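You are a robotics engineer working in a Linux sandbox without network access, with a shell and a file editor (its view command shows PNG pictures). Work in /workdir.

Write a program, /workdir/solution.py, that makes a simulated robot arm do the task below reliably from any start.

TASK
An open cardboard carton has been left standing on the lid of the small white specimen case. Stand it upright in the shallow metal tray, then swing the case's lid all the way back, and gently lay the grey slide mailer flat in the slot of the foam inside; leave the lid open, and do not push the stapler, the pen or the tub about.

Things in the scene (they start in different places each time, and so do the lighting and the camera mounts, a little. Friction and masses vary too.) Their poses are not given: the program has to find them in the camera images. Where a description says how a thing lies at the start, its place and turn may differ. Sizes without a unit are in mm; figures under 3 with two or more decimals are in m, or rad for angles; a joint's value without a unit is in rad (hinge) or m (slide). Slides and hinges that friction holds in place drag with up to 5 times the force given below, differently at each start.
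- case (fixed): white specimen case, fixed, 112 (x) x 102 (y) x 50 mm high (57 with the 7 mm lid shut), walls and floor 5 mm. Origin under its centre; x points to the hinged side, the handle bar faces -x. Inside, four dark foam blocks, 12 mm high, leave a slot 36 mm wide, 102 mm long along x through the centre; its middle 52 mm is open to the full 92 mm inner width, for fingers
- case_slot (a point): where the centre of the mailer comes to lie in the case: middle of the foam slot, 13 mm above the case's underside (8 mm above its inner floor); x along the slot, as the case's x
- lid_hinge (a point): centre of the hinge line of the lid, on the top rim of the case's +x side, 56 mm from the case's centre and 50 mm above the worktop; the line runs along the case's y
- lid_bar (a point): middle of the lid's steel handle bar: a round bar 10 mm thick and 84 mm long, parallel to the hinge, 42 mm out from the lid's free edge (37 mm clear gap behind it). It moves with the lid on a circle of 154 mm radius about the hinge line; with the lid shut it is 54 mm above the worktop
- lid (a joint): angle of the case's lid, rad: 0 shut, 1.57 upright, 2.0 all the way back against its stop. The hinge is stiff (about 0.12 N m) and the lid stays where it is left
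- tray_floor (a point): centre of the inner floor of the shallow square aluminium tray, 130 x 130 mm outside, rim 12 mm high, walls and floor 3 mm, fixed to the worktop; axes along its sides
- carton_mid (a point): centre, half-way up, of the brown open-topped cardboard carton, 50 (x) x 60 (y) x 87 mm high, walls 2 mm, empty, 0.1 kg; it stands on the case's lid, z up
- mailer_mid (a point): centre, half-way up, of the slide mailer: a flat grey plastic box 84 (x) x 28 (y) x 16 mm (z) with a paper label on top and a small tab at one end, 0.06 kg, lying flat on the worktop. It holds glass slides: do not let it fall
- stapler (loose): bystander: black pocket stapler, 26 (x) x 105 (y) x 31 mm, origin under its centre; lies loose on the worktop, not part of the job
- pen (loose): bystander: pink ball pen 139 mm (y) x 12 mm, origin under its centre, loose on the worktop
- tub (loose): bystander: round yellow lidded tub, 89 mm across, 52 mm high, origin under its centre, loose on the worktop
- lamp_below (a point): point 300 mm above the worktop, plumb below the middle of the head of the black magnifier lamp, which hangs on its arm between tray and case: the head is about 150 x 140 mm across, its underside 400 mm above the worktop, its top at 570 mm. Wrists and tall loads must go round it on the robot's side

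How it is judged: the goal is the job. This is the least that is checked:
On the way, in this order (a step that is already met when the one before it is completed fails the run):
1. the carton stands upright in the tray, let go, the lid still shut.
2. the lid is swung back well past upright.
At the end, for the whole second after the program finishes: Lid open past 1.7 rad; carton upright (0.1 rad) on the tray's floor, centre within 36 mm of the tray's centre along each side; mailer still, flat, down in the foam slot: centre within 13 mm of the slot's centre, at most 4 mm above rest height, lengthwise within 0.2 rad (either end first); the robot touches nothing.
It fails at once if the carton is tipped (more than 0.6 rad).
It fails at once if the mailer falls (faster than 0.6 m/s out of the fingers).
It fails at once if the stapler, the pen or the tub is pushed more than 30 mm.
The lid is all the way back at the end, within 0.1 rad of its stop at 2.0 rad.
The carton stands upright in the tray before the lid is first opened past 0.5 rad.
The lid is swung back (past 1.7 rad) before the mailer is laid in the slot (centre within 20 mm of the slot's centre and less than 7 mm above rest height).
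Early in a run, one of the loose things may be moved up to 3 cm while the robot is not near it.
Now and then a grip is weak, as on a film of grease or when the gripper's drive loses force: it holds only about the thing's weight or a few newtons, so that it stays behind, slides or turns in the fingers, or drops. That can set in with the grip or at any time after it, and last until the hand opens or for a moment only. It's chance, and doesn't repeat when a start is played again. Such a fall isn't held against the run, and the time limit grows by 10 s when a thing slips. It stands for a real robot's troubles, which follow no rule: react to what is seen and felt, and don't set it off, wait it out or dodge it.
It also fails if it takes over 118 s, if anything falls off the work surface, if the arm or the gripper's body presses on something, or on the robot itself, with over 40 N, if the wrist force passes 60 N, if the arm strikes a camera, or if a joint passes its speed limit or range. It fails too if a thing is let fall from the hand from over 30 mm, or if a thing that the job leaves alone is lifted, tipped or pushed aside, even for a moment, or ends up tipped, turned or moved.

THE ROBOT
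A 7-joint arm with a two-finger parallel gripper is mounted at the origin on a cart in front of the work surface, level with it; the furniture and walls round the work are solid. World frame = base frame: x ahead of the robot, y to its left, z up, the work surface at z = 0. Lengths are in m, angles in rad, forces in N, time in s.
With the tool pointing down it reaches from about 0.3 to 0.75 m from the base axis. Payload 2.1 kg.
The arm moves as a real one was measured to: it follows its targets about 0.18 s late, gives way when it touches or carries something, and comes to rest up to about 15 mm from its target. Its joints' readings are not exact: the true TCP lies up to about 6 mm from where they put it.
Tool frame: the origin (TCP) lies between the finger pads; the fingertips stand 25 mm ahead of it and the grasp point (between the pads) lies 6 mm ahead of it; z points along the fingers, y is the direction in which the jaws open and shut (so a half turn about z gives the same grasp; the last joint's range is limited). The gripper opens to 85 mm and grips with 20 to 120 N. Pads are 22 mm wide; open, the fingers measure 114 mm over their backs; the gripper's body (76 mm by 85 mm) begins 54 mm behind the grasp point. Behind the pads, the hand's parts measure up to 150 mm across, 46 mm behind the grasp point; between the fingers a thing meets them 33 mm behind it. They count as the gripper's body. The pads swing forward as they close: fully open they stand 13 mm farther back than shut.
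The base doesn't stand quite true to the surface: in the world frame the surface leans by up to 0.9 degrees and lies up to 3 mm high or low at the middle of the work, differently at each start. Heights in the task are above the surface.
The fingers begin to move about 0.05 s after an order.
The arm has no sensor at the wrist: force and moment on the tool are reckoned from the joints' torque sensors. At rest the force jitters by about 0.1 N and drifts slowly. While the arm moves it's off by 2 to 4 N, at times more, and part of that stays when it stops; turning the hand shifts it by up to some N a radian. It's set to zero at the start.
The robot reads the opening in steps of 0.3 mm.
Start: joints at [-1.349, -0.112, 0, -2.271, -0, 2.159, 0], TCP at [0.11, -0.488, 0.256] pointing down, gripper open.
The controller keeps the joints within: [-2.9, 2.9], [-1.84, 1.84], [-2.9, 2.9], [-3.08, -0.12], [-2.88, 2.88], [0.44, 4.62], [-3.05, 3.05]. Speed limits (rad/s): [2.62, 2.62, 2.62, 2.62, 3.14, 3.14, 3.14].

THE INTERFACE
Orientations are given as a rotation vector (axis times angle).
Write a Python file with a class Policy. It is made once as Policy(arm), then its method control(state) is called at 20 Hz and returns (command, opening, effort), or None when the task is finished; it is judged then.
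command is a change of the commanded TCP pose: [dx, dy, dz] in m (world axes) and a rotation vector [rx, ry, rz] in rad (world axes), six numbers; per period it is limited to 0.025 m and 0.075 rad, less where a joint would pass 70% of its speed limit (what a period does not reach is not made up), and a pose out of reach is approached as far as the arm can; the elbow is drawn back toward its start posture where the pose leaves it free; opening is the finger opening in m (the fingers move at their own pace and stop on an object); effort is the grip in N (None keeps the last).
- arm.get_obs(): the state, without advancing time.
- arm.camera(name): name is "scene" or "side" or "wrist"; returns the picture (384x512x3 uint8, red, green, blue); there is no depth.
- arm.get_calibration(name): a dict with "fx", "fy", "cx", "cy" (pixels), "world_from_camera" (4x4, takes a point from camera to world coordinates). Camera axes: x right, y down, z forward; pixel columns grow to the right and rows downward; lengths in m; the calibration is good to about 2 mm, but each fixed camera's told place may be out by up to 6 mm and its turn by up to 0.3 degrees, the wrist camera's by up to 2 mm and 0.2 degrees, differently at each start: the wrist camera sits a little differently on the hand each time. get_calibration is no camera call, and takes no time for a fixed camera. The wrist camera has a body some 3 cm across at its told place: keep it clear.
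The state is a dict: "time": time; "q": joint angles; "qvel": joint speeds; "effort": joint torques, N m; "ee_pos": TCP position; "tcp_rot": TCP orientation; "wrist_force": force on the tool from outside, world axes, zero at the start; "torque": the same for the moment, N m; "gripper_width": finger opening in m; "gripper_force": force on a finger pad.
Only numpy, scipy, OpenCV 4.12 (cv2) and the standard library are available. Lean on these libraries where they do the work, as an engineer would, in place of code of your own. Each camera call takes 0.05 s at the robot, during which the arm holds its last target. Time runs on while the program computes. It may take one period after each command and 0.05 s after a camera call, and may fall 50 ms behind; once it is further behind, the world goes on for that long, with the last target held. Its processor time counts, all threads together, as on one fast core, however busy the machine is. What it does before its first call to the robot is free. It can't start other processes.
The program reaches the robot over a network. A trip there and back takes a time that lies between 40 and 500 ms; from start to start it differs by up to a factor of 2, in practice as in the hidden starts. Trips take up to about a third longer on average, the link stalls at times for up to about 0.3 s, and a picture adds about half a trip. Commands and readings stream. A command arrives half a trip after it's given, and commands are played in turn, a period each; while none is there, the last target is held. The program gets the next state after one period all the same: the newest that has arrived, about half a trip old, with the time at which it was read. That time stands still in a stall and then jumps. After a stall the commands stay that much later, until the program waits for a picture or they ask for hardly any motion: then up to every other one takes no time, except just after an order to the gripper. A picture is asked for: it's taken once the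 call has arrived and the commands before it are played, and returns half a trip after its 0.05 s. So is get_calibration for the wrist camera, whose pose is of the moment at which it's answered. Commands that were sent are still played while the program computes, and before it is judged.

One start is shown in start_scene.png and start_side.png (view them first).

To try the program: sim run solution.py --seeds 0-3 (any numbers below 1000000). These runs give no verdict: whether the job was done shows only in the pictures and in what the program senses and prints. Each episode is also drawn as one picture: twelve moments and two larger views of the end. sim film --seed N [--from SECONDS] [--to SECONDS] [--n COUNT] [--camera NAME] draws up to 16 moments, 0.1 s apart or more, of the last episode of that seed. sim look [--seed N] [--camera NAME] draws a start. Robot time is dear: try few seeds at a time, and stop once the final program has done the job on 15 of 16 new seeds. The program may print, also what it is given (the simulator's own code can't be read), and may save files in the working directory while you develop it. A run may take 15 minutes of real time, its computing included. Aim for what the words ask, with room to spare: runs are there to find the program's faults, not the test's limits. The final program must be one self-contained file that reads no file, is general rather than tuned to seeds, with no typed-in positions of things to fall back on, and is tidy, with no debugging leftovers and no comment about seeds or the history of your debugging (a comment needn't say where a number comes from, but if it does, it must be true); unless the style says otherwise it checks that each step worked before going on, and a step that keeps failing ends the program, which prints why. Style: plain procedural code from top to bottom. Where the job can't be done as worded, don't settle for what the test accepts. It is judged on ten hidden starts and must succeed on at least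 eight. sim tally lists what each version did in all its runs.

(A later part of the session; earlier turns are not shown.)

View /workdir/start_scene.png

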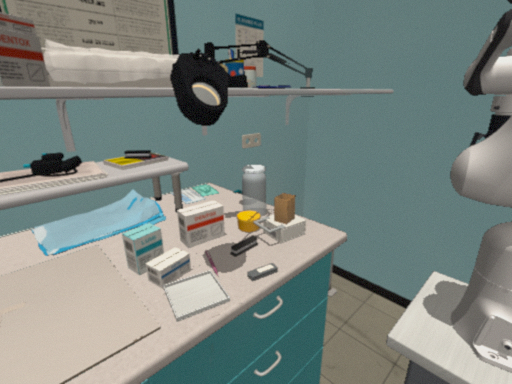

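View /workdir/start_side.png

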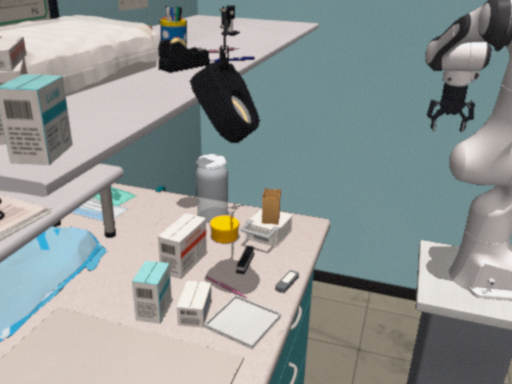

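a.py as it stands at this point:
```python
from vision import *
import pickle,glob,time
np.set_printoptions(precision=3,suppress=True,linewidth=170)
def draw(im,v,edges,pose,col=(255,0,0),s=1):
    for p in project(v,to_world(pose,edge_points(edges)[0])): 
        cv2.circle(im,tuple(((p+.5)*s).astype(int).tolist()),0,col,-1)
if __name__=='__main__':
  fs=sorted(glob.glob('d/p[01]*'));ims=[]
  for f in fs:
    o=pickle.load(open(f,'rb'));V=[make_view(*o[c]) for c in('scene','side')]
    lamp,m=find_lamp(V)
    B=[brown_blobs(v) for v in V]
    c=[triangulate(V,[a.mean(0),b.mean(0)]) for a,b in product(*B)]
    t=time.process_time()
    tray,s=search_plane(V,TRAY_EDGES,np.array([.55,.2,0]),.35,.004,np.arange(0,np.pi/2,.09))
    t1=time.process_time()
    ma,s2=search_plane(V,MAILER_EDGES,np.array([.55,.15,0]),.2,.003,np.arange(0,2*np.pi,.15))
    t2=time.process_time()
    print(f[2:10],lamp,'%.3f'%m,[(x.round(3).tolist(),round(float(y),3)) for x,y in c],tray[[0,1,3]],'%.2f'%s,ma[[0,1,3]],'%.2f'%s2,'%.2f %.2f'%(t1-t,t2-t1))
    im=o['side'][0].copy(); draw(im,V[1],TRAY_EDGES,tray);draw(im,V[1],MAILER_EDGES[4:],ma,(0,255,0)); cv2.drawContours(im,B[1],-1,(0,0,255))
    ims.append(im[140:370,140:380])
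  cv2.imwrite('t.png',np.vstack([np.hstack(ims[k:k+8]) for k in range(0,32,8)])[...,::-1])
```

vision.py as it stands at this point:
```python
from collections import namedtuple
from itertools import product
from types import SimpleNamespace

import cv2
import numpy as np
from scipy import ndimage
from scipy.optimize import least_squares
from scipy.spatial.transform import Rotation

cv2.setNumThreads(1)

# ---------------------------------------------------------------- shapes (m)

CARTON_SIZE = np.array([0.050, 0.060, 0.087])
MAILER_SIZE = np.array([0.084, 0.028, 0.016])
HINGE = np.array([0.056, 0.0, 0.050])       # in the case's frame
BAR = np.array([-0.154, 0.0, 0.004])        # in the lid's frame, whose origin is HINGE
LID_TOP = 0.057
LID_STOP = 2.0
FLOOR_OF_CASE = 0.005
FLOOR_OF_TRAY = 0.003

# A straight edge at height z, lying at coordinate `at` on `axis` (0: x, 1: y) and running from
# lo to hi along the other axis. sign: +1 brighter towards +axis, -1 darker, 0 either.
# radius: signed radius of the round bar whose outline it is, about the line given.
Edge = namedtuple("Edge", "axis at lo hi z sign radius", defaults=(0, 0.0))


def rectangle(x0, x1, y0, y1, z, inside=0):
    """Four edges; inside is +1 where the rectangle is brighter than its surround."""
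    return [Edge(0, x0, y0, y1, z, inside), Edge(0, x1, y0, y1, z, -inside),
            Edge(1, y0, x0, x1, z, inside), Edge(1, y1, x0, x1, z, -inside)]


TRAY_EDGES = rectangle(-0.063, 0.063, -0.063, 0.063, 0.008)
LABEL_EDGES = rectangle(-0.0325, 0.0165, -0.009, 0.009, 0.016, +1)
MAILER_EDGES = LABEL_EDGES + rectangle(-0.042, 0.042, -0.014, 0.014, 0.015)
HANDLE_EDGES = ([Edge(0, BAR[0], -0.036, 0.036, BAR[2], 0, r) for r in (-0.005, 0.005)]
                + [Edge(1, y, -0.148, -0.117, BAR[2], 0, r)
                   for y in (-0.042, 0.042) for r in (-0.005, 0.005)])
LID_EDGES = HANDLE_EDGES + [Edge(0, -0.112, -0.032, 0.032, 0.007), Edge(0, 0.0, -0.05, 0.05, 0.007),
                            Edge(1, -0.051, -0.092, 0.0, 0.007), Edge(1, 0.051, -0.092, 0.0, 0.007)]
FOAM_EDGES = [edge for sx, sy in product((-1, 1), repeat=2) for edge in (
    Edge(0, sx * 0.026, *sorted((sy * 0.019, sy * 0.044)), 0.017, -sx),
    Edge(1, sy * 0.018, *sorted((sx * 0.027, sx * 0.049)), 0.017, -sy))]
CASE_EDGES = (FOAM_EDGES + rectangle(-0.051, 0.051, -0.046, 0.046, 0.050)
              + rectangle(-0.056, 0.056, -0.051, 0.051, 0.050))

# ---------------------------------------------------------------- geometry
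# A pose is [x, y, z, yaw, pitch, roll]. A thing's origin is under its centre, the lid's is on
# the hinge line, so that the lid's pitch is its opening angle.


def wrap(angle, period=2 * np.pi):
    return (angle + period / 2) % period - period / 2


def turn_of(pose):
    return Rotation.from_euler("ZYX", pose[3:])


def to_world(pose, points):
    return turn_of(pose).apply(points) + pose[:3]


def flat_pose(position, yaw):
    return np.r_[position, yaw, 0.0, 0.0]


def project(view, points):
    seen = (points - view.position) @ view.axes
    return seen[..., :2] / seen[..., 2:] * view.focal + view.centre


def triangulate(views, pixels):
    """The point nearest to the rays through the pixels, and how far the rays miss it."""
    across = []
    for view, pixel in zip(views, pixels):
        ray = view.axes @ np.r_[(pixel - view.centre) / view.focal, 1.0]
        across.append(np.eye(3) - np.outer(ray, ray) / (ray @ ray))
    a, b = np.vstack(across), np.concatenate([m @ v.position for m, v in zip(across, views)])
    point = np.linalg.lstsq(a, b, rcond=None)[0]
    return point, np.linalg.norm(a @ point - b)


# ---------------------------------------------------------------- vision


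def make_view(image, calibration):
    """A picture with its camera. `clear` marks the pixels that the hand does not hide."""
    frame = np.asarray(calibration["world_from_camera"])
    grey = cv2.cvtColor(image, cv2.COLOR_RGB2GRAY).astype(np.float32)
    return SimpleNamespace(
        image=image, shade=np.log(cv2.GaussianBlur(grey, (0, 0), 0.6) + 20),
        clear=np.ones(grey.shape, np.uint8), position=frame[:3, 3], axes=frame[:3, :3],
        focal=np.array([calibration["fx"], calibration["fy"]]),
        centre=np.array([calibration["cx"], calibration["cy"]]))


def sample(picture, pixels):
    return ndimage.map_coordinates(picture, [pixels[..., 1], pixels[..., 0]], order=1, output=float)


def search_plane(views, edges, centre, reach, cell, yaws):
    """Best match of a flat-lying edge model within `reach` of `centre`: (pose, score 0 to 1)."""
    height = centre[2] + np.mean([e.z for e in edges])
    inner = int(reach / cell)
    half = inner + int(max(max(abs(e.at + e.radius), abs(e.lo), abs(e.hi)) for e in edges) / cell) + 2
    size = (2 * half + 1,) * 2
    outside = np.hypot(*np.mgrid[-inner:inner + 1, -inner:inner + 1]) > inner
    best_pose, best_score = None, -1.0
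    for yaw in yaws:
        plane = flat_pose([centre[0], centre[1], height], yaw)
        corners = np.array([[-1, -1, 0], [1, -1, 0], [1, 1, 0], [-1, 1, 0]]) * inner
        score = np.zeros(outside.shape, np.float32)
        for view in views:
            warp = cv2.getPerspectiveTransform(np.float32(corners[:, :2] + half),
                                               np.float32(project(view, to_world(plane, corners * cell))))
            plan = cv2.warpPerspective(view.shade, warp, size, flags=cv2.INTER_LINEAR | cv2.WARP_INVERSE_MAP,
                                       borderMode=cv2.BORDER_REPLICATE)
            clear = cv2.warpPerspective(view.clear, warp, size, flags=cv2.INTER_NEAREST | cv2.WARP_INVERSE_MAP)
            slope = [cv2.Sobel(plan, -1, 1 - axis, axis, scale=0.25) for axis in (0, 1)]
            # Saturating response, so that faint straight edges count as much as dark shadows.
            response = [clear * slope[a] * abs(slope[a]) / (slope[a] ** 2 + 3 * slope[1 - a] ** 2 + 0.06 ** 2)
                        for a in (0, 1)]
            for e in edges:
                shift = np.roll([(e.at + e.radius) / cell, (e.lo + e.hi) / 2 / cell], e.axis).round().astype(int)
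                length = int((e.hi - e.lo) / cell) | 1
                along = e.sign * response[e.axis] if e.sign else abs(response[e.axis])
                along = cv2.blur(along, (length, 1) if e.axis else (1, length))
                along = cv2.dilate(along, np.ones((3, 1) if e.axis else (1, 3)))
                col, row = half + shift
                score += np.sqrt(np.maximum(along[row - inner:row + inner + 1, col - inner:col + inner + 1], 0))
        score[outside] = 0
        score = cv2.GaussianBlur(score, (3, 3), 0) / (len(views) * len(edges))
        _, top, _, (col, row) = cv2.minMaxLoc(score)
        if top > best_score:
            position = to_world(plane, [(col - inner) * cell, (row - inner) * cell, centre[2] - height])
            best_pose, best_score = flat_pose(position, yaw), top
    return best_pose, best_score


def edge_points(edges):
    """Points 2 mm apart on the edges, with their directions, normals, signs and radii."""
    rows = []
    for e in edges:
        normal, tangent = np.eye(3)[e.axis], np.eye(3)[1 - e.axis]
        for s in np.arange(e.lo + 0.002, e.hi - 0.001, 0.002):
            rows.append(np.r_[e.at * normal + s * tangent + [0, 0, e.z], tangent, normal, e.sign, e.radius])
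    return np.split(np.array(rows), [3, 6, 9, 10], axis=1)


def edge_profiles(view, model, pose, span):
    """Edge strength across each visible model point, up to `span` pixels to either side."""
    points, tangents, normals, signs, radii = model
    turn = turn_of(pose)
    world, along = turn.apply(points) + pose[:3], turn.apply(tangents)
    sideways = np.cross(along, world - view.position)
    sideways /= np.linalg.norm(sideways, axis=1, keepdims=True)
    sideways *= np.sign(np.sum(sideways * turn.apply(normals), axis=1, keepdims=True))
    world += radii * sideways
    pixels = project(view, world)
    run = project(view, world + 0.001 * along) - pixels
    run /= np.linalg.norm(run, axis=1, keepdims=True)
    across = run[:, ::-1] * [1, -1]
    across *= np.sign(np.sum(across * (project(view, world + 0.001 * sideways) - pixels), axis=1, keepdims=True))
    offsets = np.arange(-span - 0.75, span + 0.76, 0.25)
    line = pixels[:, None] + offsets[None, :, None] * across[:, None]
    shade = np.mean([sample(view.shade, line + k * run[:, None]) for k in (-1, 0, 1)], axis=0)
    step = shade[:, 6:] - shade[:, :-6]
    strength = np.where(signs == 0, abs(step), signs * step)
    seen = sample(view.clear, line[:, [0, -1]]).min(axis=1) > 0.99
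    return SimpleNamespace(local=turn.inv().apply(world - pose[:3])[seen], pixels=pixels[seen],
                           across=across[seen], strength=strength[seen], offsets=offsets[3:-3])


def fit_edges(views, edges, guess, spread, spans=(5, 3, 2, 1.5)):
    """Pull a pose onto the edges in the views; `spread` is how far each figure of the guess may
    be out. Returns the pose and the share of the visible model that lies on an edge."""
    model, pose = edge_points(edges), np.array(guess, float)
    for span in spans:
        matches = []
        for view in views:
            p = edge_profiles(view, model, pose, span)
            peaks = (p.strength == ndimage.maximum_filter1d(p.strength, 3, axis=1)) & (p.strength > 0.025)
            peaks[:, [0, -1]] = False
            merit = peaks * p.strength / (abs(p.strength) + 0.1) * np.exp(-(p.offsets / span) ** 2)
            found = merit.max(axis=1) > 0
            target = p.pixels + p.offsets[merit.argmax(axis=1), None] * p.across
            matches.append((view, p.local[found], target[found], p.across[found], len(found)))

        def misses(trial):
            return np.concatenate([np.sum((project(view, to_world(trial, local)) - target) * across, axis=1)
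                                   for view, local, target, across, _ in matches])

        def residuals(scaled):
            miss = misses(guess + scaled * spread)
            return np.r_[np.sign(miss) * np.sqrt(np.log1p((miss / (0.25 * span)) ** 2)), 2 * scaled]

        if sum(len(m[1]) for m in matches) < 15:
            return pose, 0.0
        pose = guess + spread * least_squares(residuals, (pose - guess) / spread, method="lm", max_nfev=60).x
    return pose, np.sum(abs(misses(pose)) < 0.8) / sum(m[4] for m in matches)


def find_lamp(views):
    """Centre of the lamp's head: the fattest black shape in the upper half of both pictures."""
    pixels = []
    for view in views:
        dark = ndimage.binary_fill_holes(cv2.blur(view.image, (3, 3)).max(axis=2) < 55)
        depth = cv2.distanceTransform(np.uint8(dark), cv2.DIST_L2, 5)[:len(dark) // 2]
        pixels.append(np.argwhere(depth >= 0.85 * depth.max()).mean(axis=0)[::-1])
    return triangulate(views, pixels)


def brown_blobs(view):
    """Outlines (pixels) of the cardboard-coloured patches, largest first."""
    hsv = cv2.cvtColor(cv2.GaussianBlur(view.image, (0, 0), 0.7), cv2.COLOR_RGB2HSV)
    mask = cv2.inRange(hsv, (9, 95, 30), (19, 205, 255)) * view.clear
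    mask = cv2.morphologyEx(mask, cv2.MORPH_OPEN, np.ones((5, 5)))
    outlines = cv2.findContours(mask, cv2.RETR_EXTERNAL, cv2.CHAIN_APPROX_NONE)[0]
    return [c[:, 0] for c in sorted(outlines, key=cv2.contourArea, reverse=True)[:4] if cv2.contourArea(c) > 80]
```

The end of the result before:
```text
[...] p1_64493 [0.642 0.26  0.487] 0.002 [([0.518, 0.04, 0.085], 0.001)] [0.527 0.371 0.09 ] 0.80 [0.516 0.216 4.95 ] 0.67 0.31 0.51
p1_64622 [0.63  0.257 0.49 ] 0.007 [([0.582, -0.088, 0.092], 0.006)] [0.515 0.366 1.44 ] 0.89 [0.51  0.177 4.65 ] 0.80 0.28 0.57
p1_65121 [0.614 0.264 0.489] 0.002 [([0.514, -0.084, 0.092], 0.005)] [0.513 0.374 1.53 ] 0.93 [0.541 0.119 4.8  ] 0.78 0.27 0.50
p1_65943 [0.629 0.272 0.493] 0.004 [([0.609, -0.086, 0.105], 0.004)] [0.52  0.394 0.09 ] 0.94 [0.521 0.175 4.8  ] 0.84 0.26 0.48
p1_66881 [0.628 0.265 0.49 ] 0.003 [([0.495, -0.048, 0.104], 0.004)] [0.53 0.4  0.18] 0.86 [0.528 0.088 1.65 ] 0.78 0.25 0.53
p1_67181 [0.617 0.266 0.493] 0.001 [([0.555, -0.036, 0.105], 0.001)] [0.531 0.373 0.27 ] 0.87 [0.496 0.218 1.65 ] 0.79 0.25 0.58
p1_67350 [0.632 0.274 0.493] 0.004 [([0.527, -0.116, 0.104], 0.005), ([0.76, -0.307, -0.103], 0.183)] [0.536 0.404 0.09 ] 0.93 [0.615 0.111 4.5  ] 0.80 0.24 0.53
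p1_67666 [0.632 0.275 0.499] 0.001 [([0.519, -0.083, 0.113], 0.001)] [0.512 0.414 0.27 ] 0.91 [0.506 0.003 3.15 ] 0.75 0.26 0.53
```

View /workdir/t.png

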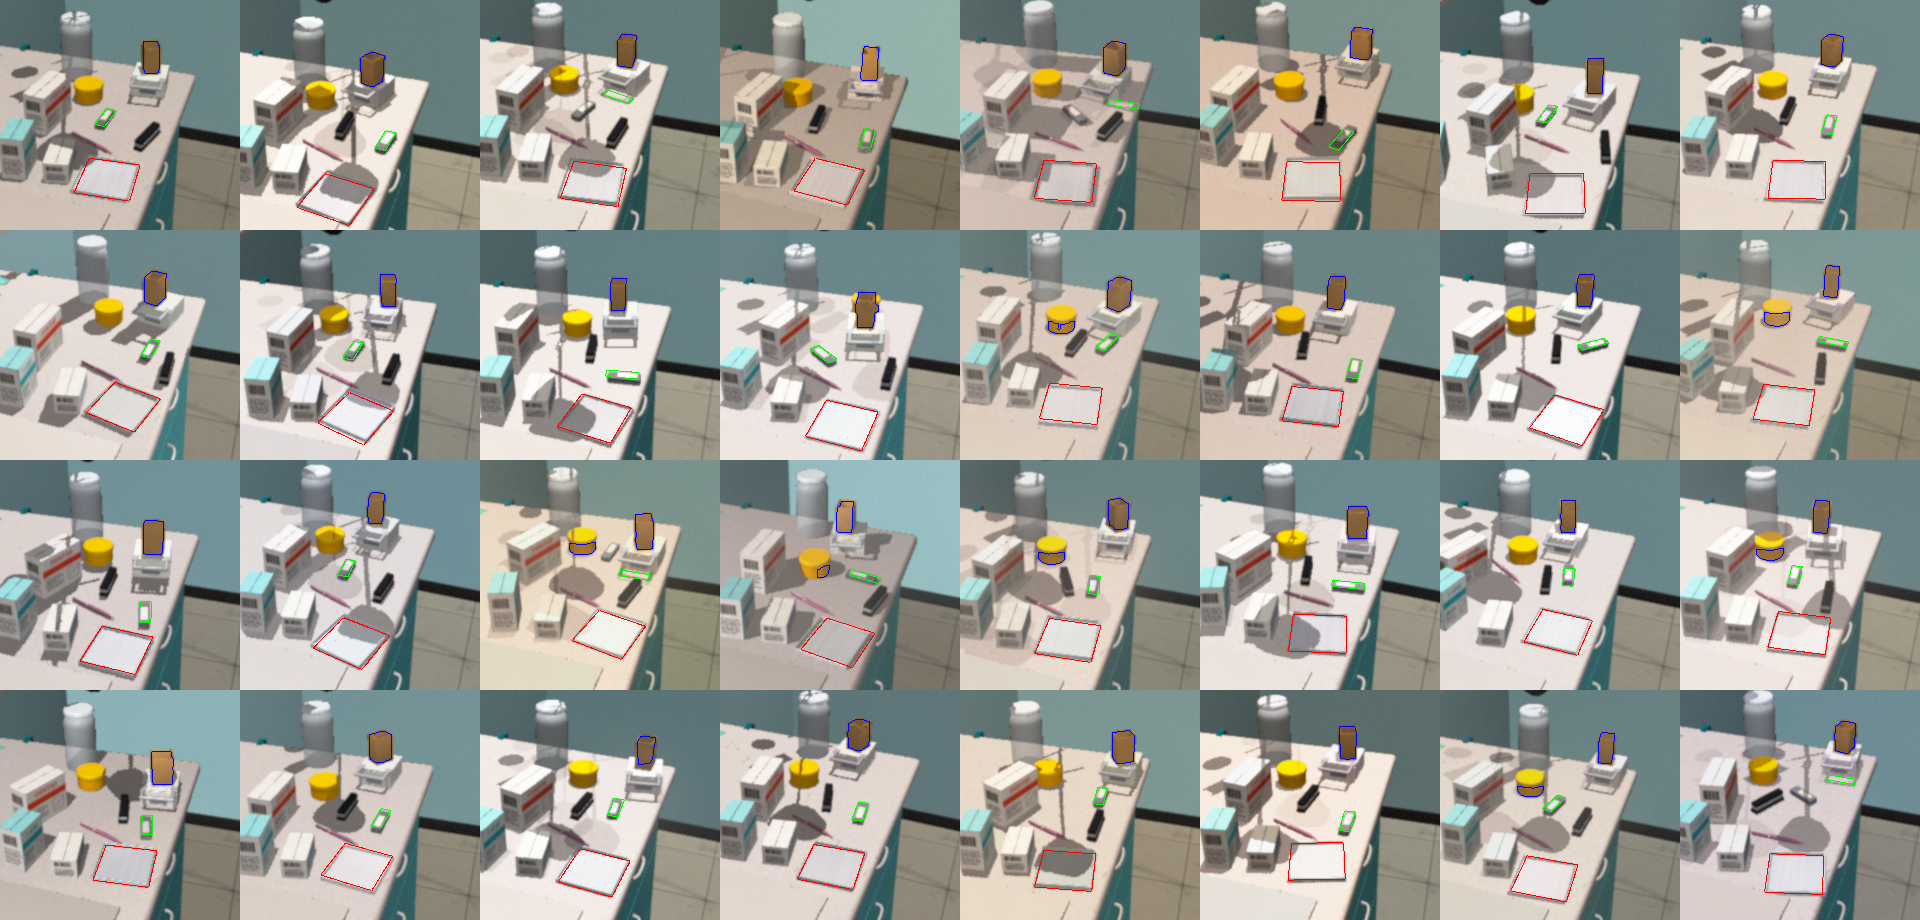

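```bash
cd /workdir; python3 - <<'E'
s=open('vision.py').read()
s=s.replace('''        dark = ndimage.binary_fill_holes(cv2.blur(view.image, (3, 3)).max(axis=2) < 55)
''','''        value = cv2.blur(view.image, (3, 3)).max(axis=2)
        dark = ndimage.binary_fill_holes(value < np.percentile(value, 0.5) + 30)
''')
s=s.replace('''LABEL_EDGES =''','''CARTON_EDGES = (rectangle(-0.025, 0.025, -0.030, 0.030, 0.087)
                + rectangle(-0.023, 0.023, -0.028, 0.028, 0.087, -1))
LABEL_EDGES =''')
open('vision.py','w').write(s)
E
cat > b.py <<'E'
from a import *
L=[]
for f in sorted(glob.glob('d/p[01]*')):
    o=pickle.load(open(f,'rb'));V=[make_view(*o[c]) for c in('scene','side')]; L.append(np.r_[find_lamp(V)])
L=np.array(L);print(L.mean(0),L.std(0),L.min(0),L.max(0))
ims=[]
for f in sorted(glob.glob('d/p1*')):
    o=pickle.load(open(f,'rb'));V=[make_view(*o[c]) for c in('scene','side')]
    W=[make_view(*o['w%d'%k]) for k in range(3)]
    for w in W: w.clear[245:]=0
    c=triangulate(V,[brown_blobs(v)[0].mean(0) for v in V])[0]
    im=cv2.resize(o['w0'][0],None,fx=2,fy=2)
    S=np.array([.01,.01,.005,.1,.01,.01])
    for name,E,ce,re,cell,yaws,w in [('carton',CARTON_EDGES,np.r_[c[:2],.057],.04,.001,np.arange(0,np.pi,.06),W[0]),('lid',LID_EDGES,np.r_[c[:2],.05],.09,.0015,np.arange(0,2*np.pi,.05),W[0]),
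        ('mailer',MAILER_EDGES,np.r_[.54,.15,0],.12,.0015,np.arange(0,2*np.pi,.08),W[1]),('tray',TRAY_EDGES,np.r_[.52,.39,0],.05,.002,np.arange(0,np.pi/2,.05),W[2])]:
        t=time.process_time();p,s=search_plane([w],E,ce,re,cell,yaws);t1=time.process_time();q,sh=fit_edges([w],E,p,S)
        print(name,p[:4],'%.2f'%s,q,'%.2f'%sh,'%.2f %.2f'%(t1-t,time.process_time()-t1))
        draw(im,W[0],E,q,(0,0,255),2)
    print('  ',c,search_plane(V,TRAY_EDGES,np.array([.55,.2,0]),.35,.004,np.arange(0,np.pi/2,.09))[0])
    ims.append(im[:600,460:940])
cv2.imwrite('t.png',np.vstack([np.hstack(ims[k:k+4]) for k in (0,4)])[...,::-1])
E
python3 b.py
```

View /workdir/t.png

```text
[0.628 0.266 0.492 0.003] [0.008 0.006 0.004 0.002] [0.615 0.252 0.484 0.   ] [0.647 0.279 0.499 0.009]
carton [0.514 0.047 0.057 1.92 ] 0.94 [ 0.515  0.047  0.057  1.924 -0.001 -0.01 ] 0.85 0.26 0.10
lid [ 0.528 -0.021  0.05   4.85 ] 0.90 [ 0.528 -0.019  0.047  4.835  0.022  0.004] 0.86 3.09 0.19
mailer [0.535 0.218 0.    4.96 ] 0.93 [ 0.537  0.219 -0.001  4.97   0.002 -0.004] 0.95 0.89 0.13
tray [0.535 0.359 0.    0.1  ] 0.96 [ 0.534  0.36  -0.002  0.109 -0.019  0.01 ] 1.00 0.11 0.14
   [0.518 0.04  0.085] [0.527 0.371 0.    0.09  0.    0.   ]
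carton [ 0.564 -0.054  0.057  0.9  ] 0.41 [ 0.563 -0.051  0.056  0.92  -0.002  0.001] 0.41 0.32 0.20
lid [ 0.584 -0.124  0.05   4.65 ] 0.77 [ 0.58  -0.124  0.055  4.625  0.006 -0.004] 0.86 3.03 0.14
mailer [0.525 0.157 0.    4.72 ] 0.95 [ 0.525  0.159  0.     4.689  0.001 -0.005] 0.96 0.81 0.15
tray [0.525 0.37  0.    1.5  ] 0.95 [ 0.523  0.37   0.002  1.483 -0.008 -0.008] 0.99 0.11 0.10
   [ 0.582 -0.088  0.092] [0.515 0.366 0.    1.44  0.    0.   ]
carton [ 0.508 -0.047  0.057  1.5  ] 0.41 [ 0.51  -0.05   0.05   1.583 -0.     0.002] 0.35 0.29 0.14
lid [ 0.521 -0.113  0.05   4.9  ] 0.77 [ 0.522 -0.115  0.048  4.904  0.005 -0.001] 0.75 2.99 0.14
mailer [0.539 0.112 0.    4.88 ] 0.94 [ 0.539  0.111 -0.     4.839 -0.003 -0.006] 0.96 0.86 0.10
tray [0.524 0.374 0.    1.55 ] 0.96 [ 0.522  0.373  0.003  1.55  -0.009 -0.01 ] 1.00 0.13 0.12
   [ 0.514 -0.084  0.092] [0.513 0.374 0.    1.53  0.    0.   ]
carton [ 0.583 -0.058  0.057  1.2  ] 0.45 [ 0.583 -0.058  0.056  1.174  0.001  0.   ] 0.32 0.25 0.13
lid [ 0.631 -0.146  0.05   4.7  ] 0.76 [ 0.627 -0.146  0.05   4.686  0.014  0.014] 0.93 2.57 0.13
mailer [0.547 0.17  0.    4.8  ] 0.94 [ 0.548  0.171 -0.001  4.828 -0.002 -0.006] 0.96 0.83 0.10
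tray [ 0.528  0.396 -0.     0.05 ] 0.92 [0.525 0.397 0.001 0.064 0.009 0.004] 0.96 0.12 0.15
   [ 0.609 -0.086  0.105] [0.52  0.394 0.    0.09  0.    0.   ]
carton [ 0.484 -0.026  0.057  2.16 ] 0.63 [ 0.484 -0.027  0.058  2.135  0.002 -0.001] 0.44 0.30 0.18
lid [ 0.507 -0.122  0.05   4.7  ] 0.75 [ 0.506 -0.122  0.048  4.686  0.009  0.002] 0.78 2.88 0.27
mailer [0.559 0.084 0.    4.8  ] 0.63 [ 0.562  0.085 -0.004  4.757  0.001 -0.003] 0.67 0.85 0.15
tray [0.541 0.396 0.    0.2  ] 0.91 [ 0.54   0.396 -0.     0.183  0.013 -0.004] 0.95 0.09 0.09
   [ 0.495 -0.048  0.104] [0.53 0.4  0.   0.18 0.   0.  ]
carton [ 0.548 -0.019  0.057  1.92 ] 0.66 [ 0.549 -0.021  0.055  1.895  0.001  0.003] 0.33 0.28 0.13
lid [ 0.574 -0.103  0.05   4.65 ] 0.81 [ 0.576 -0.105  0.05   4.655  0.006  0.002] 0.79 2.84 0.14
mailer [0.478 0.234 0.    1.6  ] 0.92 [ 0.479  0.235 -0.004  1.571 -0.001  0.002] 0.92 0.84 0.11
tray [0.538 0.379 0.    0.3  ] 0.93 [ 0.539  0.379  0.001  0.29  -0.006  0.009] 1.00 0.10 0.09
   [ 0.555 -0.036  0.105] [0.531 0.373 0.    0.27  0.    0.   ]
carton [ 0.517 -0.08   0.057  0.18 ] 0.32 [ 0.512 -0.081  0.057  0.126 -0.001 -0.   ] 0.43 0.31 0.21
lid [ 0.522 -0.171  0.05   4.65 ] 0.69 [ 0.524 -0.171  0.056  4.685 -0.001 -0.003] 0.86 2.75 0.18
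mailer [ 0.644  0.105 -0.     4.56 ] 0.93 [ 0.641  0.107  0.004  4.539 -0.001 -0.003] 0.97 0.91 0.09
tray [0.55  0.411 0.    0.1  ] 0.94 [ 0.548  0.411 -0.001  0.121  0.005 -0.006] 0.80 0.10 0.21
   [ 0.527 -0.116  0.104] [0.536 0.404 0.    0.09  0.    0.   ]
carton [ 0.511 -0.062  0.057  1.38 ] 0.42 [ 0.511 -0.062  0.059  1.369 -0.    -0.001] 0.43 0.25 0.14
lid [ 0.543 -0.148  0.05   4.8  ] 0.73 [ 0.54  -0.148  0.052  4.782  0.008  0.002] 0.78 2.66 0.13
mailer [0.624 0.11  0.    5.76 ] 0.94 [0.62  0.112 0.007 5.761 0.003 0.001] 0.86 0.78 0.10
tray [0.516 0.416 0.    0.3  ] 0.98 [ 0.514  0.415  0.004  0.298 -0.001  0.005] 1.00 0.10 0.09
   [ 0.519 -0.083  0.113] [0.512 0.414 0.    0.27  0.    0.   ]
```

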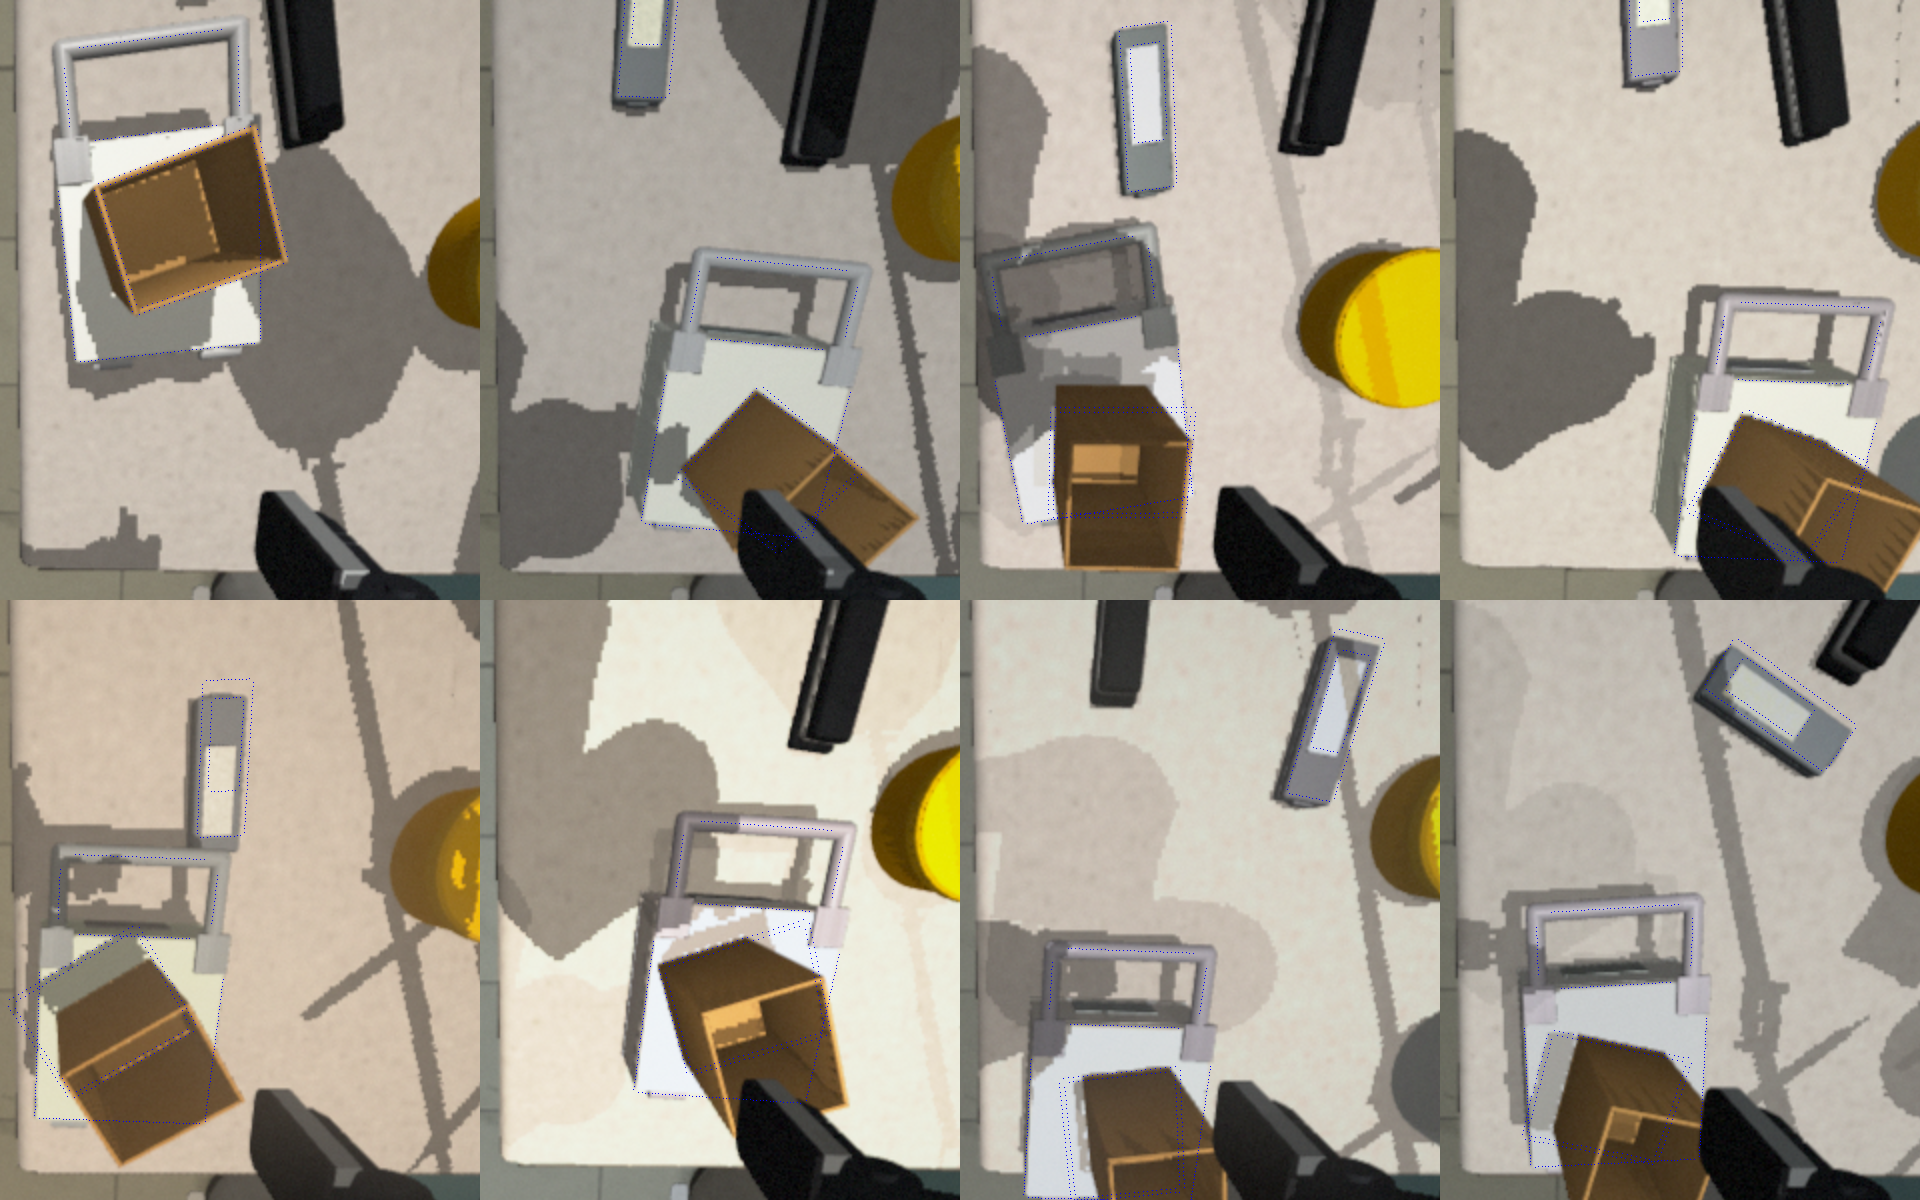

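```bash
cd /workdir; python3 - <<'E'
s=open('vision.py').read()
s=s.replace('''def search_plane(views, edges, centre, reach, cell, yaws):
    """Best match of a flat-lying edge model within `reach` of `centre`: (pose, score 0 to 1)."""
''','''def search_plane(views, edges, centre, reach, cell, yaws, anchor=0.0):
    """Best match of a level edge model whose point (anchor, 0, 0) lies within `reach` of `centre`.
    Returns the pose and a score from 0 to 1."""
    edges = [e._replace(lo=e.lo - anchor, hi=e.hi - anchor) if e.axis else e._replace(at=e.at - anchor)
             for e in edges]
''')
s=s.replace("[(col - inner) * cell, (row","[(col - inner) * cell - anchor, (row")
open('vision.py','w').write(s)
E
cat > task.py <<'E'


def find_carton(views):
    """Rough middle of the carton from the fixed cameras: the highest brown patch that both see."""
    points = [triangulate(views, [a.mean(axis=0), b.mean(axis=0)]) for a, b in product(*map(brown_blobs, views))]
    points = [p for p, miss in points if miss < 0.025 and 0.015 < p[2] < 0.15]
    if not points:
        raise Trouble("the carton is not to be seen")
    return max(points, key=lambda p: p[2])


def measure_lid_angle(view, lid, around):
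    """The opening angle near `around` at which the handle's outline best matches the picture."""
    model = edge_points(HANDLE_EDGES)
    angles = np.arange(max(around - 0.7, -0.02), min(around + 0.7, LID_STOP + 0.1), 0.012)
    scores = []
    for angle in angles:
        strength = edge_profiles(view, model, np.r_[lid[:4], angle, 0.0], 2.5).strength.max(axis=1)
        scores.append(np.sum(strength / (strength + 0.1)) / len(model[0]))
    return angles[np.argmax(scores)], max(scores)


# ---------------------------------------------------------------- moving the arm
# The motions are generators that yield one command per period. `robot.goal` is where the TCP is
# wanted and `robot.trim` is added to it to make up for the friction in the joints.


class Trouble(Exception):
    """A step did not work out."""


def hand_pose(position, yaw, lean=0.0):
    """Fingers down; `lean` tips the wrist towards the camera's side, about the jaws' axis."""
    return np.r_[position, yaw, -lean, np.pi]


def raised(pose, height):
    return pose + [0, 0, height, 0, 0, 0]


def fingertip_reach(opening):
    """How far the fingertips stand ahead of the TCP."""
    return 0.025 - 0.013 * (opening / 0.085) ** 2.4


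def measured_pose(robot):
    angles = Rotation.from_rotvec(robot.state["tcp_rot"]).as_euler("ZYX")
    return np.r_[robot.state["ee_pos"], robot.goal[3:] + wrap(angles - robot.goal[3:])]


def lamp_gap(robot, pose):
    """Clearance between spheres round the lamp's head and round the top of the wrist."""
    return np.linalg.norm(to_world(pose, WRIST_TOP) - robot.lamp) - LAMP_RADIUS - WRIST_RADIUS


def clear_of_lamp(robot, pose):
    """The pose, moved level and away from the lamp as far as the wrist needs."""
    pose = pose.copy()
    while lamp_gap(robot, pose) < LAMP_MARGIN:
        away = (to_world(pose, WRIST_TOP) - robot.lamp)[:2]
        pose[:2] += 0.002 * away / np.linalg.norm(away)
    return pose


def step(robot):
    """Send one command, then watch for a knock or a lost grip."""
    target = robot.goal + robot.trim
    command = np.r_[target[:3] - robot.sent[:3], (turn_of(target) * turn_of(robot.sent).inv()).as_rotvec()]
    share = 1 / max(1.0, np.linalg.norm(command[:3]) / 0.02, np.linalg.norm(command[3:]) / 0.07)
    robot.sent = robot.sent + share * (target - robot.sent)
    yield share * command, robot.opening, GRIP_FORCE
    if robot.state["gripper_width"] < robot.held_width - 0.004:
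        robot.held_width = 0.0
        raise Trouble("it slipped out of the fingers")
    if np.linalg.norm(robot.state["wrist_force"]) > robot.force_limit:
        give_way(robot)
        raise Trouble("the hand ran into something")


def give_way(robot):
    """Stop pressing: make the place where the hand is its target."""
    robot.goal, robot.trim = measured_pose(robot), np.zeros(6)


def pause(robot, seconds):
    for _ in range(round(seconds / PERIOD)):
        yield from step(robot)


def come_to_rest(robot):
    """Wait until the commands on their way have been played and the arm stands still."""
    robot.arm.get_calibration("wrist")      # answered only after the commands before it
    yield from pause(robot, 0.15)
    for _ in range(20):
        if np.abs(robot.state["qvel"]).max() < 0.015:
            break
        yield from step(robot)


def follow(robot, waypoints, speed):
    """Go through the waypoints at an even speed, with soft starts, stops and corners."""
    path = [robot.goal]
    for pose in waypoints:
        change = pose - path[-1]
        seconds = max(np.linalg.norm(change[:3]) / speed, np.linalg.norm(change[3:]) / TURN_SPEED)
        path.extend(np.linspace(path[-1], pose, int(seconds / PERIOD) + 2)[1:])
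    path = np.pad(np.array(path), ((3, 3), (0, 0)), mode="edge")
    for robot.goal in ndimage.uniform_filter1d(path, 7, axis=0, mode="nearest")[1:]:
        yield from step(robot)


def travel(robot, *waypoints, speed=TRAVEL_SPEED):
    """Go through the waypoints, bending the way round the lamp, and come to rest."""
    corners = [robot.goal, *waypoints]
    path = [clear_of_lamp(robot, pose) for a, b in zip(corners, corners[1:])
            for pose in np.linspace(a, b, int(np.linalg.norm(b[:3] - a[:3]) / 0.05) + 2)[1:]]
    yield from follow(robot, path, speed)
    yield from come_to_rest(robot)


def line_up(robot, pose, tolerance, speed=APPROACH_SPEED):
    """Go to the pose and trim out what the arm falls short by."""
    yield from follow(robot, [pose], speed)
    for gain in (1.0, 1.2, 1.4, 1.4, 0.0):
        yield from come_to_rest(robot)
        error = robot.goal - measured_pose(robot)
        if np.linalg.norm(error[:2]) < tolerance and abs(error[2]) < 2 * tolerance and abs(error[3]) < 0.025:
            break
        robot.trim = np.clip(robot.trim + gain * error * [1, 1, 1, 0.7, 0.7, 0.7], -TRIM_LIMIT, TRIM_LIMIT)
        yield from pause(robot, 0.1)
    print("  line_up %.1f" % robot.state["time"], gain, (error * 1000).round(1), (robot.trim * 1000).round(1))  #DBG


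def creep_until_touch(robot, path):
    """Follow a finely spaced path until something resists the motion; tell whether it did."""
    forces = [robot.state["wrist_force"]] * 3
    for pose in path:
        heading = pose[:3] - robot.goal[:3]
        robot.goal = pose
        yield from step(robot)
        forces.append(robot.state["wrist_force"])
        if (forces[0] - np.median(forces[-3:], axis=0)) @ heading > TOUCH_FORCE * np.linalg.norm(heading):
            return True
    return False


def set_down(robot, pose):
    """Lower what the hand holds until it stands, which is expected at `pose`.
    Returns how far above that the hand stopped."""
    depth = robot.goal[2] - pose[2] + 0.014
    path = [raised(robot.goal, -d) for d in np.arange(1, depth / CREEP_STEP) * CREEP_STEP]
    if not (yield from creep_until_touch(robot, path)):
        raise Trouble("nothing was felt underneath")
    rest = measured_pose(robot)[2]
    robot.goal[2], robot.trim[2] = rest, -0.001
    yield from pause(robot, 0.1)
    return rest - pose[2]


def grip(robot, width):
    """Close the fingers on a thing `width` across."""
    robot.opening = 0.0
    yield from pause(robot, 0.1)
    yield from come_to_rest(robot)
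    for _ in range(30):
        before = robot.state
        yield from pause(robot, 0.1)
        if robot.state["time"] > before["time"] and before["gripper_width"] - robot.state["gripper_width"] < 0.0005:
            break
    print("  grip %.1f" % robot.state["time"], robot.state["gripper_width"], robot.state["gripper_force"])  #DBG
    if abs(robot.state["gripper_width"] - width) > 0.004:
        raise Trouble(f"the fingers closed to {1000 * robot.state['gripper_width']:.0f} mm, not {1000 * width:.0f}")
    robot.held_width = robot.state["gripper_width"]


def release(robot, opening):
    robot.held_width, robot.opening = 0.0, opening
    for _ in range(40):
        yield from step(robot)
        if robot.state["gripper_width"] > opening - 0.004:
            break


def look_fixed(robot):
    return [make_view(robot.arm.camera(name), robot.arm.get_calibration(name)) for name in ("scene", "side")]


def look_wrist(robot):
    """A wrist picture with the fingers masked out; the arm must be at rest."""
    image = robot.arm.camera("wrist")
    robot.state = robot.arm.get_obs()
    hand = measured_pose(robot)
    view = make_view(image, dict(robot.wrist_camera, world_from_camera=frame_of(hand) @ robot.camera_mount))
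    half, tip = robot.state["gripper_width"] / 2, fingertip_reach(robot.state["gripper_width"])
    for side in (-1, 1):
        pad = [[x, side * (half + y), z] for x in (-0.012, 0.012) for y in (-0.001, 0.010) for z in (tip, tip - 0.04)]
        link = [[x, side * y, z] for x in (-0.02, 0.02)
                for y, z in ((half + 0.018, tip - 0.03), (half + 0.003, tip - 0.035), (0.075, -0.04), (0.0, -0.06))]
        for part in (pad, link):
            cv2.fillConvexPoly(view.clear, cv2.convexHull(np.int32(project(view, to_world(hand, part)))), 0)
    return view


def frame_of(pose):
    frame = np.eye(4)
    frame[:3, :3], frame[:3, 3] = turn_of(pose).as_matrix(), pose[:3]
    return frame


def pose_of(frame, near):
    """The frame as a pose whose angles are within half a turn of those of `near`."""
    return np.r_[frame[:3, 3], near[3:] + wrap(Rotation.from_matrix(frame[:3, :3]).as_euler("ZYX") - near[3:])]


def carried(pose, start, end):
    """Where `pose` comes to be if it moves rigidly with something that goes from `start` to `end`."""
    return pose_of(frame_of(end) @ np.linalg.inv(frame_of(start)) @ frame_of(pose), pose + end - start)


def locate(view, edges, name, centre, reach, cell, yaws, anchor=0.0, least=0.6):
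    """Search for a level thing in a wrist picture and fit its pose."""
    guess, score = search_plane([view], edges, centre, reach, cell, yaws, anchor)
    pose, share = fit_edges([view], edges, guess, LEVEL_SPREAD)
    print("  locate", name, pose.round(4), "%.2f %.2f" % (score, share))  #DBG
    DRAW(view, edges, pose, name)  #DBG
    if min(score, share) < least:
        raise Trouble(f"the {name} was not recognised")
    return flat_pose(pose[:3], wrap(pose[3]))


# ---------------------------------------------------------------- the job


def move_carton(robot, tray):
    middle = robot.carton
    base = np.r_[middle[:2], LID_TOP if middle[2] > 0.07 else 0.0]
    robot.opening = 0.085
    yield from travel(robot, hand_pose(base + [0, 0, 0.155], 0.0, LEAN))
    carton = locate(look_wrist(robot), CARTON_EDGES, "carton", base, 0.06, 0.0015, np.arange(0, np.pi, 0.07))
    robot.case_guess = carton[:3]

    yaw = wrap(carton[3], np.pi / 2)
    width = CARTON_SIZE[1] if abs(wrap(yaw - carton[3], np.pi)) < 0.1 else CARTON_SIZE[0]
    grasp = hand_pose(carton[:3] + [0, 0, CARTON_SIZE[2] - 0.014], yaw, LEAN)
    yield from follow(robot, [raised(grasp, 0.07)], TRAVEL_SPEED)
    yield from line_up(robot, raised(grasp, 0.04), 0.004)
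    yield from line_up(robot, grasp, 0.004)
    yield from grip(robot, width)
    grasp = measured_pose(robot)

    stand = flat_pose(tray[:3] + [0, 0, FLOOR_OF_TRAY], carton[3] - yaw)
    place = carried(grasp, carton, stand)
    lifted = grasp.copy()
    lifted[2] += LID_TOP + 0.025 - carton[2]
    halfway = np.r_[(lifted[:2] + place[:2]) / 2, lifted[2], place[3:]]
    yield from follow(robot, [lifted], APPROACH_SPEED)
    yield from travel(robot, halfway, raised(place, 0.04), speed=CARRY_SPEED)
    view = look_wrist(robot)
    DRAW(view, CARTON_EDGES, carried(carton, grasp, measured_pose(robot)), "held")  #DBG
    DRAW(view, TRAY_EDGES, tray, "tray")  #DBG
    yield from line_up(robot, raised(place, 0.012), 0.006)
    print("  set down", (yield from set_down(robot, place)))
    yield from release(robot, 0.085)
    yield from follow(robot, [raised(robot.goal, 0.05)], APPROACH_SPEED)
    yield from travel(robot, raised(place, 0.075))
    view = look_wrist(robot)
    carton = locate(view, CARTON_EDGES, "carton", stand[:3], 0.04, 0.0015, np.arange(0, np.pi, 0.07))


def bar_grasp(lid, angle):
    """The hand's pose on the handle bar, camera and wrist on the robot's side."""
    bar = to_world(np.r_[lid[:4], angle, 0.0], BAR)
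    hand = hand_pose(bar, wrap(lid[3] + np.pi / 2, np.pi), LEAN)
    hand[:3] = to_world(hand, [0, 0, -0.009])
    return hand


def open_lid(robot):
    centre = np.r_[robot.case_guess[:2], HINGE[2]]
    yield from travel(robot, hand_pose(np.r_[robot.goal[:2], 0.17], 0.0, LEAN), hand_pose(centre + [0, 0, 0.12], 0.0, LEAN))
    lid = locate(look_wrist(robot), LID_EDGES, "lid", centre, 0.04, 0.002, np.arange(0, 2 * np.pi, 0.06), -HINGE[0])
    robot.lid = lid
    angle = 0.0
    grasp = bar_grasp(lid, angle)
    robot.opening = BAR_OPENING
    yield from follow(robot, [raised(grasp, 0.07)], TRAVEL_SPEED)
    yield from line_up(robot, raised(grasp, 0.03), 0.003)
    yield from line_up(robot, grasp, 0.003)
    yield from grip(robot, 0.010)
    robot.trim[:] = 0
    yield from follow(robot, [bar_grasp(lid, a) for a in np.linspace(angle, 1.88, 16)[1:]], SWING_SPEED)
    yield from come_to_rest(robot)
    print("  stop", (yield from creep_until_touch(robot, [bar_grasp(lid, a) for a in np.arange(1.885, 2.16, 0.005)])))
    print(measured_pose(robot) - bar_grasp(lid, 2.0))
    give_way(robot)
    yield from pause(robot, 0.2)
    yield from release(robot, BAR_OPENING)
    yield from travel(robot, raised(bar_grasp(lid, LID_STOP), 0.05), speed=APPROACH_SPEED)
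    robot.opening = 0.085
    view = look_wrist(robot)
    angle, score = measure_lid_angle(view, lid, 2.0)
    print("  lid", angle, score)
    DRAW(view, HANDLE_EDGES, np.r_[lid[:4], angle, 0], "lid")  #DBG


def place_mailer(robot, tray):
    case = flat_pose(to_world(robot.lid, -HINGE), robot.lid[3])
    above = hand_pose(case[:3] + [0, 0, 0.12], case[3])
    yield from travel(robot, np.r_[above[:2], robot.goal[2], above[3:]], above)
    case = locate(look_wrist(robot), CASE_EDGES, "case", case[:3], 0.012, 0.001, case[3] + np.arange(-3, 4) * 0.02, least=0.4)
    views = look_fixed(robot)
    mailer, score = search_plane(views, MAILER_EDGES, (case[:3] + tray[:3]) / 2, 0.2, 0.003, np.arange(0, 2 * np.pi, 0.15))
    print("  mailer", mailer, score)
    yaw = -0.9 + wrap(mailer[3] + 0.9, np.pi)
    yield from travel(robot, hand_pose(mailer[:3] + [0, 0, 0.11], yaw))
    mailer = locate(look_wrist(robot), MAILER_EDGES, "mailer", mailer[:3], 0.05, 0.0015, np.arange(0, 2 * np.pi, 0.08))
    yaw = yaw + wrap(mailer[3] - yaw, np.pi)
    grasp = hand_pose(mailer[:3] + [0, 0, 0.004 + fingertip_reach(MAILER_SIZE[1])], yaw)
    robot.opening = MAILER_OPENING
    yield from follow(robot, [clear_of_lamp(robot, raised(grasp, 0.055))], APPROACH_SPEED)
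    yield from line_up(robot, raised(grasp, 0.03), 0.002)
    yield from line_up(robot, grasp, 0.002)
    yield from grip(robot, MAILER_SIZE[1])
    grasp = measured_pose(robot)
    slot = flat_pose(case[:3] + [0, 0, FLOOR_OF_CASE], case[3] + mailer[3] - yaw)
    place = carried(grasp, mailer, slot)
    yield from follow(robot, [raised(grasp, 0.03), clear_of_lamp(robot, raised(grasp, 0.07))], APPROACH_SPEED)
    yield from travel(robot, raised(place, 0.065), speed=CARRY_SPEED)
    view = look_wrist(robot)
    hand = measured_pose(robot)
    guess = carried(mailer, grasp, hand)
    held, share = fit_edges([view], MAILER_EDGES, guess, np.array([0.005, 0.005, 0.003, 0.03, 0.05, 0.02]), (8, 5, 3, 2, 1.5))
    print("  held", (held - guess).round(4), share)
    DRAW(view, MAILER_EDGES, held, "held")  #DBG
    c2, share = fit_edges([view], CASE_EDGES, case, LEVEL_SPREAD)
    print("  case", (c2 - case).round(4), share)
    DRAW(view, CASE_EDGES, c2, "case")  #DBG
    place = carried(hand, flat_pose(held[:3], held[3]), slot)
    yield from line_up(robot, raised(place, 0.05), 0.003)
    yield from line_up(robot, raised(place, 0.018), 0.0012)
    DRAW(look_wrist(robot), CASE_EDGES, case, "case")  #DBG
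    print("  set down", (yield from set_down(robot, place)), measured_pose(robot) - place)
    yield from release(robot, SLOT_OPENING)
    yield from follow(robot, [raised(robot.goal, 0.06)], APPROACH_SPEED)
    robot.opening = 0.06
    yield from travel(robot, raised(place, 0.09))
    mailer = locate(look_wrist(robot), MAILER_EDGES, "mailer", slot[:3], 0.03, 0.001, slot[3] + np.arange(-3, 4) * 0.05)
    print("  final", np.linalg.inv(frame_of(slot)) @ np.r_[mailer[:3], 1], wrap(mailer[3] - slot[3]))


def do_job(robot):
    start = Rotation.from_rotvec(robot.state["tcp_rot"]).as_euler("ZYX")
    robot.goal = np.r_[robot.state["ee_pos"], start[:2], start[2] % (2 * np.pi)]
    robot.sent = robot.goal.copy()
    robot.wrist_camera = robot.arm.get_calibration("wrist")
    robot.camera_mount = np.linalg.inv(frame_of(robot.goal)) @ robot.wrist_camera["world_from_camera"]
    try:
        views = look_fixed(robot)
        robot.lamp, miss = find_lamp(views)
        robot.carton = find_carton(views)
        tray, score = search_plane(views, TRAY_EDGES, np.r_[robot.lamp[:2], 0.0], 0.35, 0.004, np.arange(0, np.pi / 2, 0.09))
        print(robot.lamp, robot.carton, tray, score)
        yield from move_carton(robot, tray)
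        yield from open_lid(robot)
        yield from place_mailer(robot, tray)
    except Trouble as trouble:
        print("Stopped:", trouble)


class Policy:
    def __init__(self, arm):
        self.robot = SimpleNamespace(arm=arm, trim=np.zeros(6), opening=0.085, held_width=0.0, force_limit=25.0)
        self.job = do_job(self.robot)

    def control(self, state):
        self.robot.state = state
        return next(self.job, None)
E
python3 - <<'E'
v=open('/workdir/vision.py').read()
v=v.replace('''# ---------------------------------------------------------------- geometry''','''LEVEL_SPREAD = np.array([0.01, 0.01, 0.006, 0.1, 0.008, 0.008])

# ---------------------------------------------------------------- the robot

PERIOD = 0.05
TRAVEL_SPEED, CARRY_SPEED, APPROACH_SPEED, SWING_SPEED = 0.28, 0.18, 0.08, 0.08     # m/s
TURN_SPEED = 1.1                            # rad/s
CREEP_STEP = 0.0006                         # m per period while feeling for contact
GRIP_FORCE, TOUCH_FORCE = 30.0, 4.0         # N
TRIM_LIMIT = np.array([0.018, 0.018, 0.012, 0.04, 0.04, 0.04])
BAR_OPENING, MAILER_OPENING, SLOT_OPENING = 0.034, 0.043, 0.037
LEAN = 0.22                                 # rad; keeps the wrist on the robot's side of the lamp
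WRIST_TOP = np.array([0.0, 0.0, -0.30])     # in the tool frame
WRIST_RADIUS, LAMP_RADIUS, LAMP_MARGIN = 0.058, 0.088, 0.025

# ---------------------------------------------------------------- geometry''')
open('/workdir/work.py','w').write(v+open('/workdir/task.py').read())
E
cat > devtail.py <<'E'

import pickle
np.set_printoptions(precision=4, suppress=True, linewidth=150)
REC = dict(draw=[], log=[], fixed=[])
def DRAW(view, edges, pose, name):
    REC['draw'].append((dict(image=view.image, clear=view.clear.copy(), position=view.position, axes=view.axes, focal=view.focal, centre=view.centre), [tuple(e) for e in edges], np.array(pose), name, REC['log'][-1][0]['time'] if REC['log'] else 0))
_lf = look_fixed
def look_fixed(robot):
    v = _lf(robot); REC['fixed'].append([dict(image=x.image, position=x.position, axes=x.axes, focal=x.focal, centre=x.centre) for x in v]); return v
_P = Policy
class Policy(_P):
    def control(self, state):
        try:
            c = super().control(state)
        except Exception:
            import traceback; print(traceback.format_exc()); c = None
        r = self.robot
        REC['log'].append((state, r.goal.copy(), r.trim.copy(), r.opening))
        if c is None or (state['time'] > 116 and 'saved' not in REC):
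            REC['saved'] = 1
            k = int(r.arm.get_calibration('scene')['world_from_camera'][1, 3] * 1e5); print('id', k, 'min lamp gap %.3f' % min(lamp_gap(r, np.r_[s['ee_pos'], g[3:]]) for s, g, *_ in REC['log']))
            pickle.dump(REC, open(f'/workdir/d/r_{k}.pkl', 'wb'))
        return c
E
cat > show.py <<'E'
import sys,pickle,cv2,numpy as np
from types import SimpleNamespace as NS
import work as w
def sheet(k,sel=None):
    R=pickle.load(open(f'd/r_{k}.pkl','rb'));ims=[];last=None
    for v,E,pose,name,t in R['draw']:
        if sel and name not in sel: continue
        v=NS(**v)
        if last is None or not np.array_equal(last,v.image):
            im=cv2.resize(v.image,None,fx=1.5,fy=1.5,interpolation=cv2.INTER_CUBIC); ims.append(im); last=v.image
            cv2.drawContours(im,[np.int32(c*1.5) for c in cv2.findContours(1-v.clear,cv2.RETR_LIST,cv2.CHAIN_APPROX_SIMPLE)[0]],-1,(0,255,0))
            cv2.putText(im,'%s %s %.1f'%(k,name,t),(110,20),0,.6,(255,0,255),2)
        for p in w.project(v,w.to_world(pose,w.edge_points([w.Edge(*e) for e in E])[0])):
            if np.abs(p).max()<1e4: cv2.circle(im,tuple(((p+.5)*1.5).astype(int).tolist()),1,(255,0,0),-1)
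    return [i[:500,100:680] for i in ims]
if __name__=='__main__':
    ks=[a for a in sys.argv[1:] if a.isdigit()]; sel=[a for a in sys.argv[1:] if not a.isdigit()]
    ims=sum((sheet(k,sel) for k in ks),[]); n=4 if len(ims)<=16 else 6
    while len(ims)%n: ims.append(ims[0]*0)
    o=np.vstack([np.hstack(ims[i:i+n]) for i in range(0,len(ims),n)]); s=min(1,2000/o.shape[1])
    cv2.imwrite('t.png',cv2.resize(o,None,fx=s,fy=s,interpolation=cv2.INTER_AREA)[...,::-1])
E
cat work.py devtail.py > dev.py; time sim run dev.py --seeds 0
```

```text
seed 0: ran (7.32 s, 0.17 s of it while the program computed)
  peaks (forces smoothed over 0.04 s; joint_speed as a share of its limit): {'wrist_N': 1.34, 'joint_speed': 0.15}
  printed:
    [0.6294 0.2576 0.4904] [ 0.5815 -0.0882  0.0916] [0.5145 0.3655 0.     1.44   0.     0.    ] 0.8969472050666809
      locate carton [ 0.587  -0.0674  0.0561  0.9084 -0.0032  0.0008] 0.71 0.35
    Stopped: the carton was not recognised
    id 64622 min lamp gap 0.215
seed 0 drawn, picture: /workdir/pics/film_39_0.png
1 run

real	0m43.307s
user	0m0.082s
sys	0m0.028s
```

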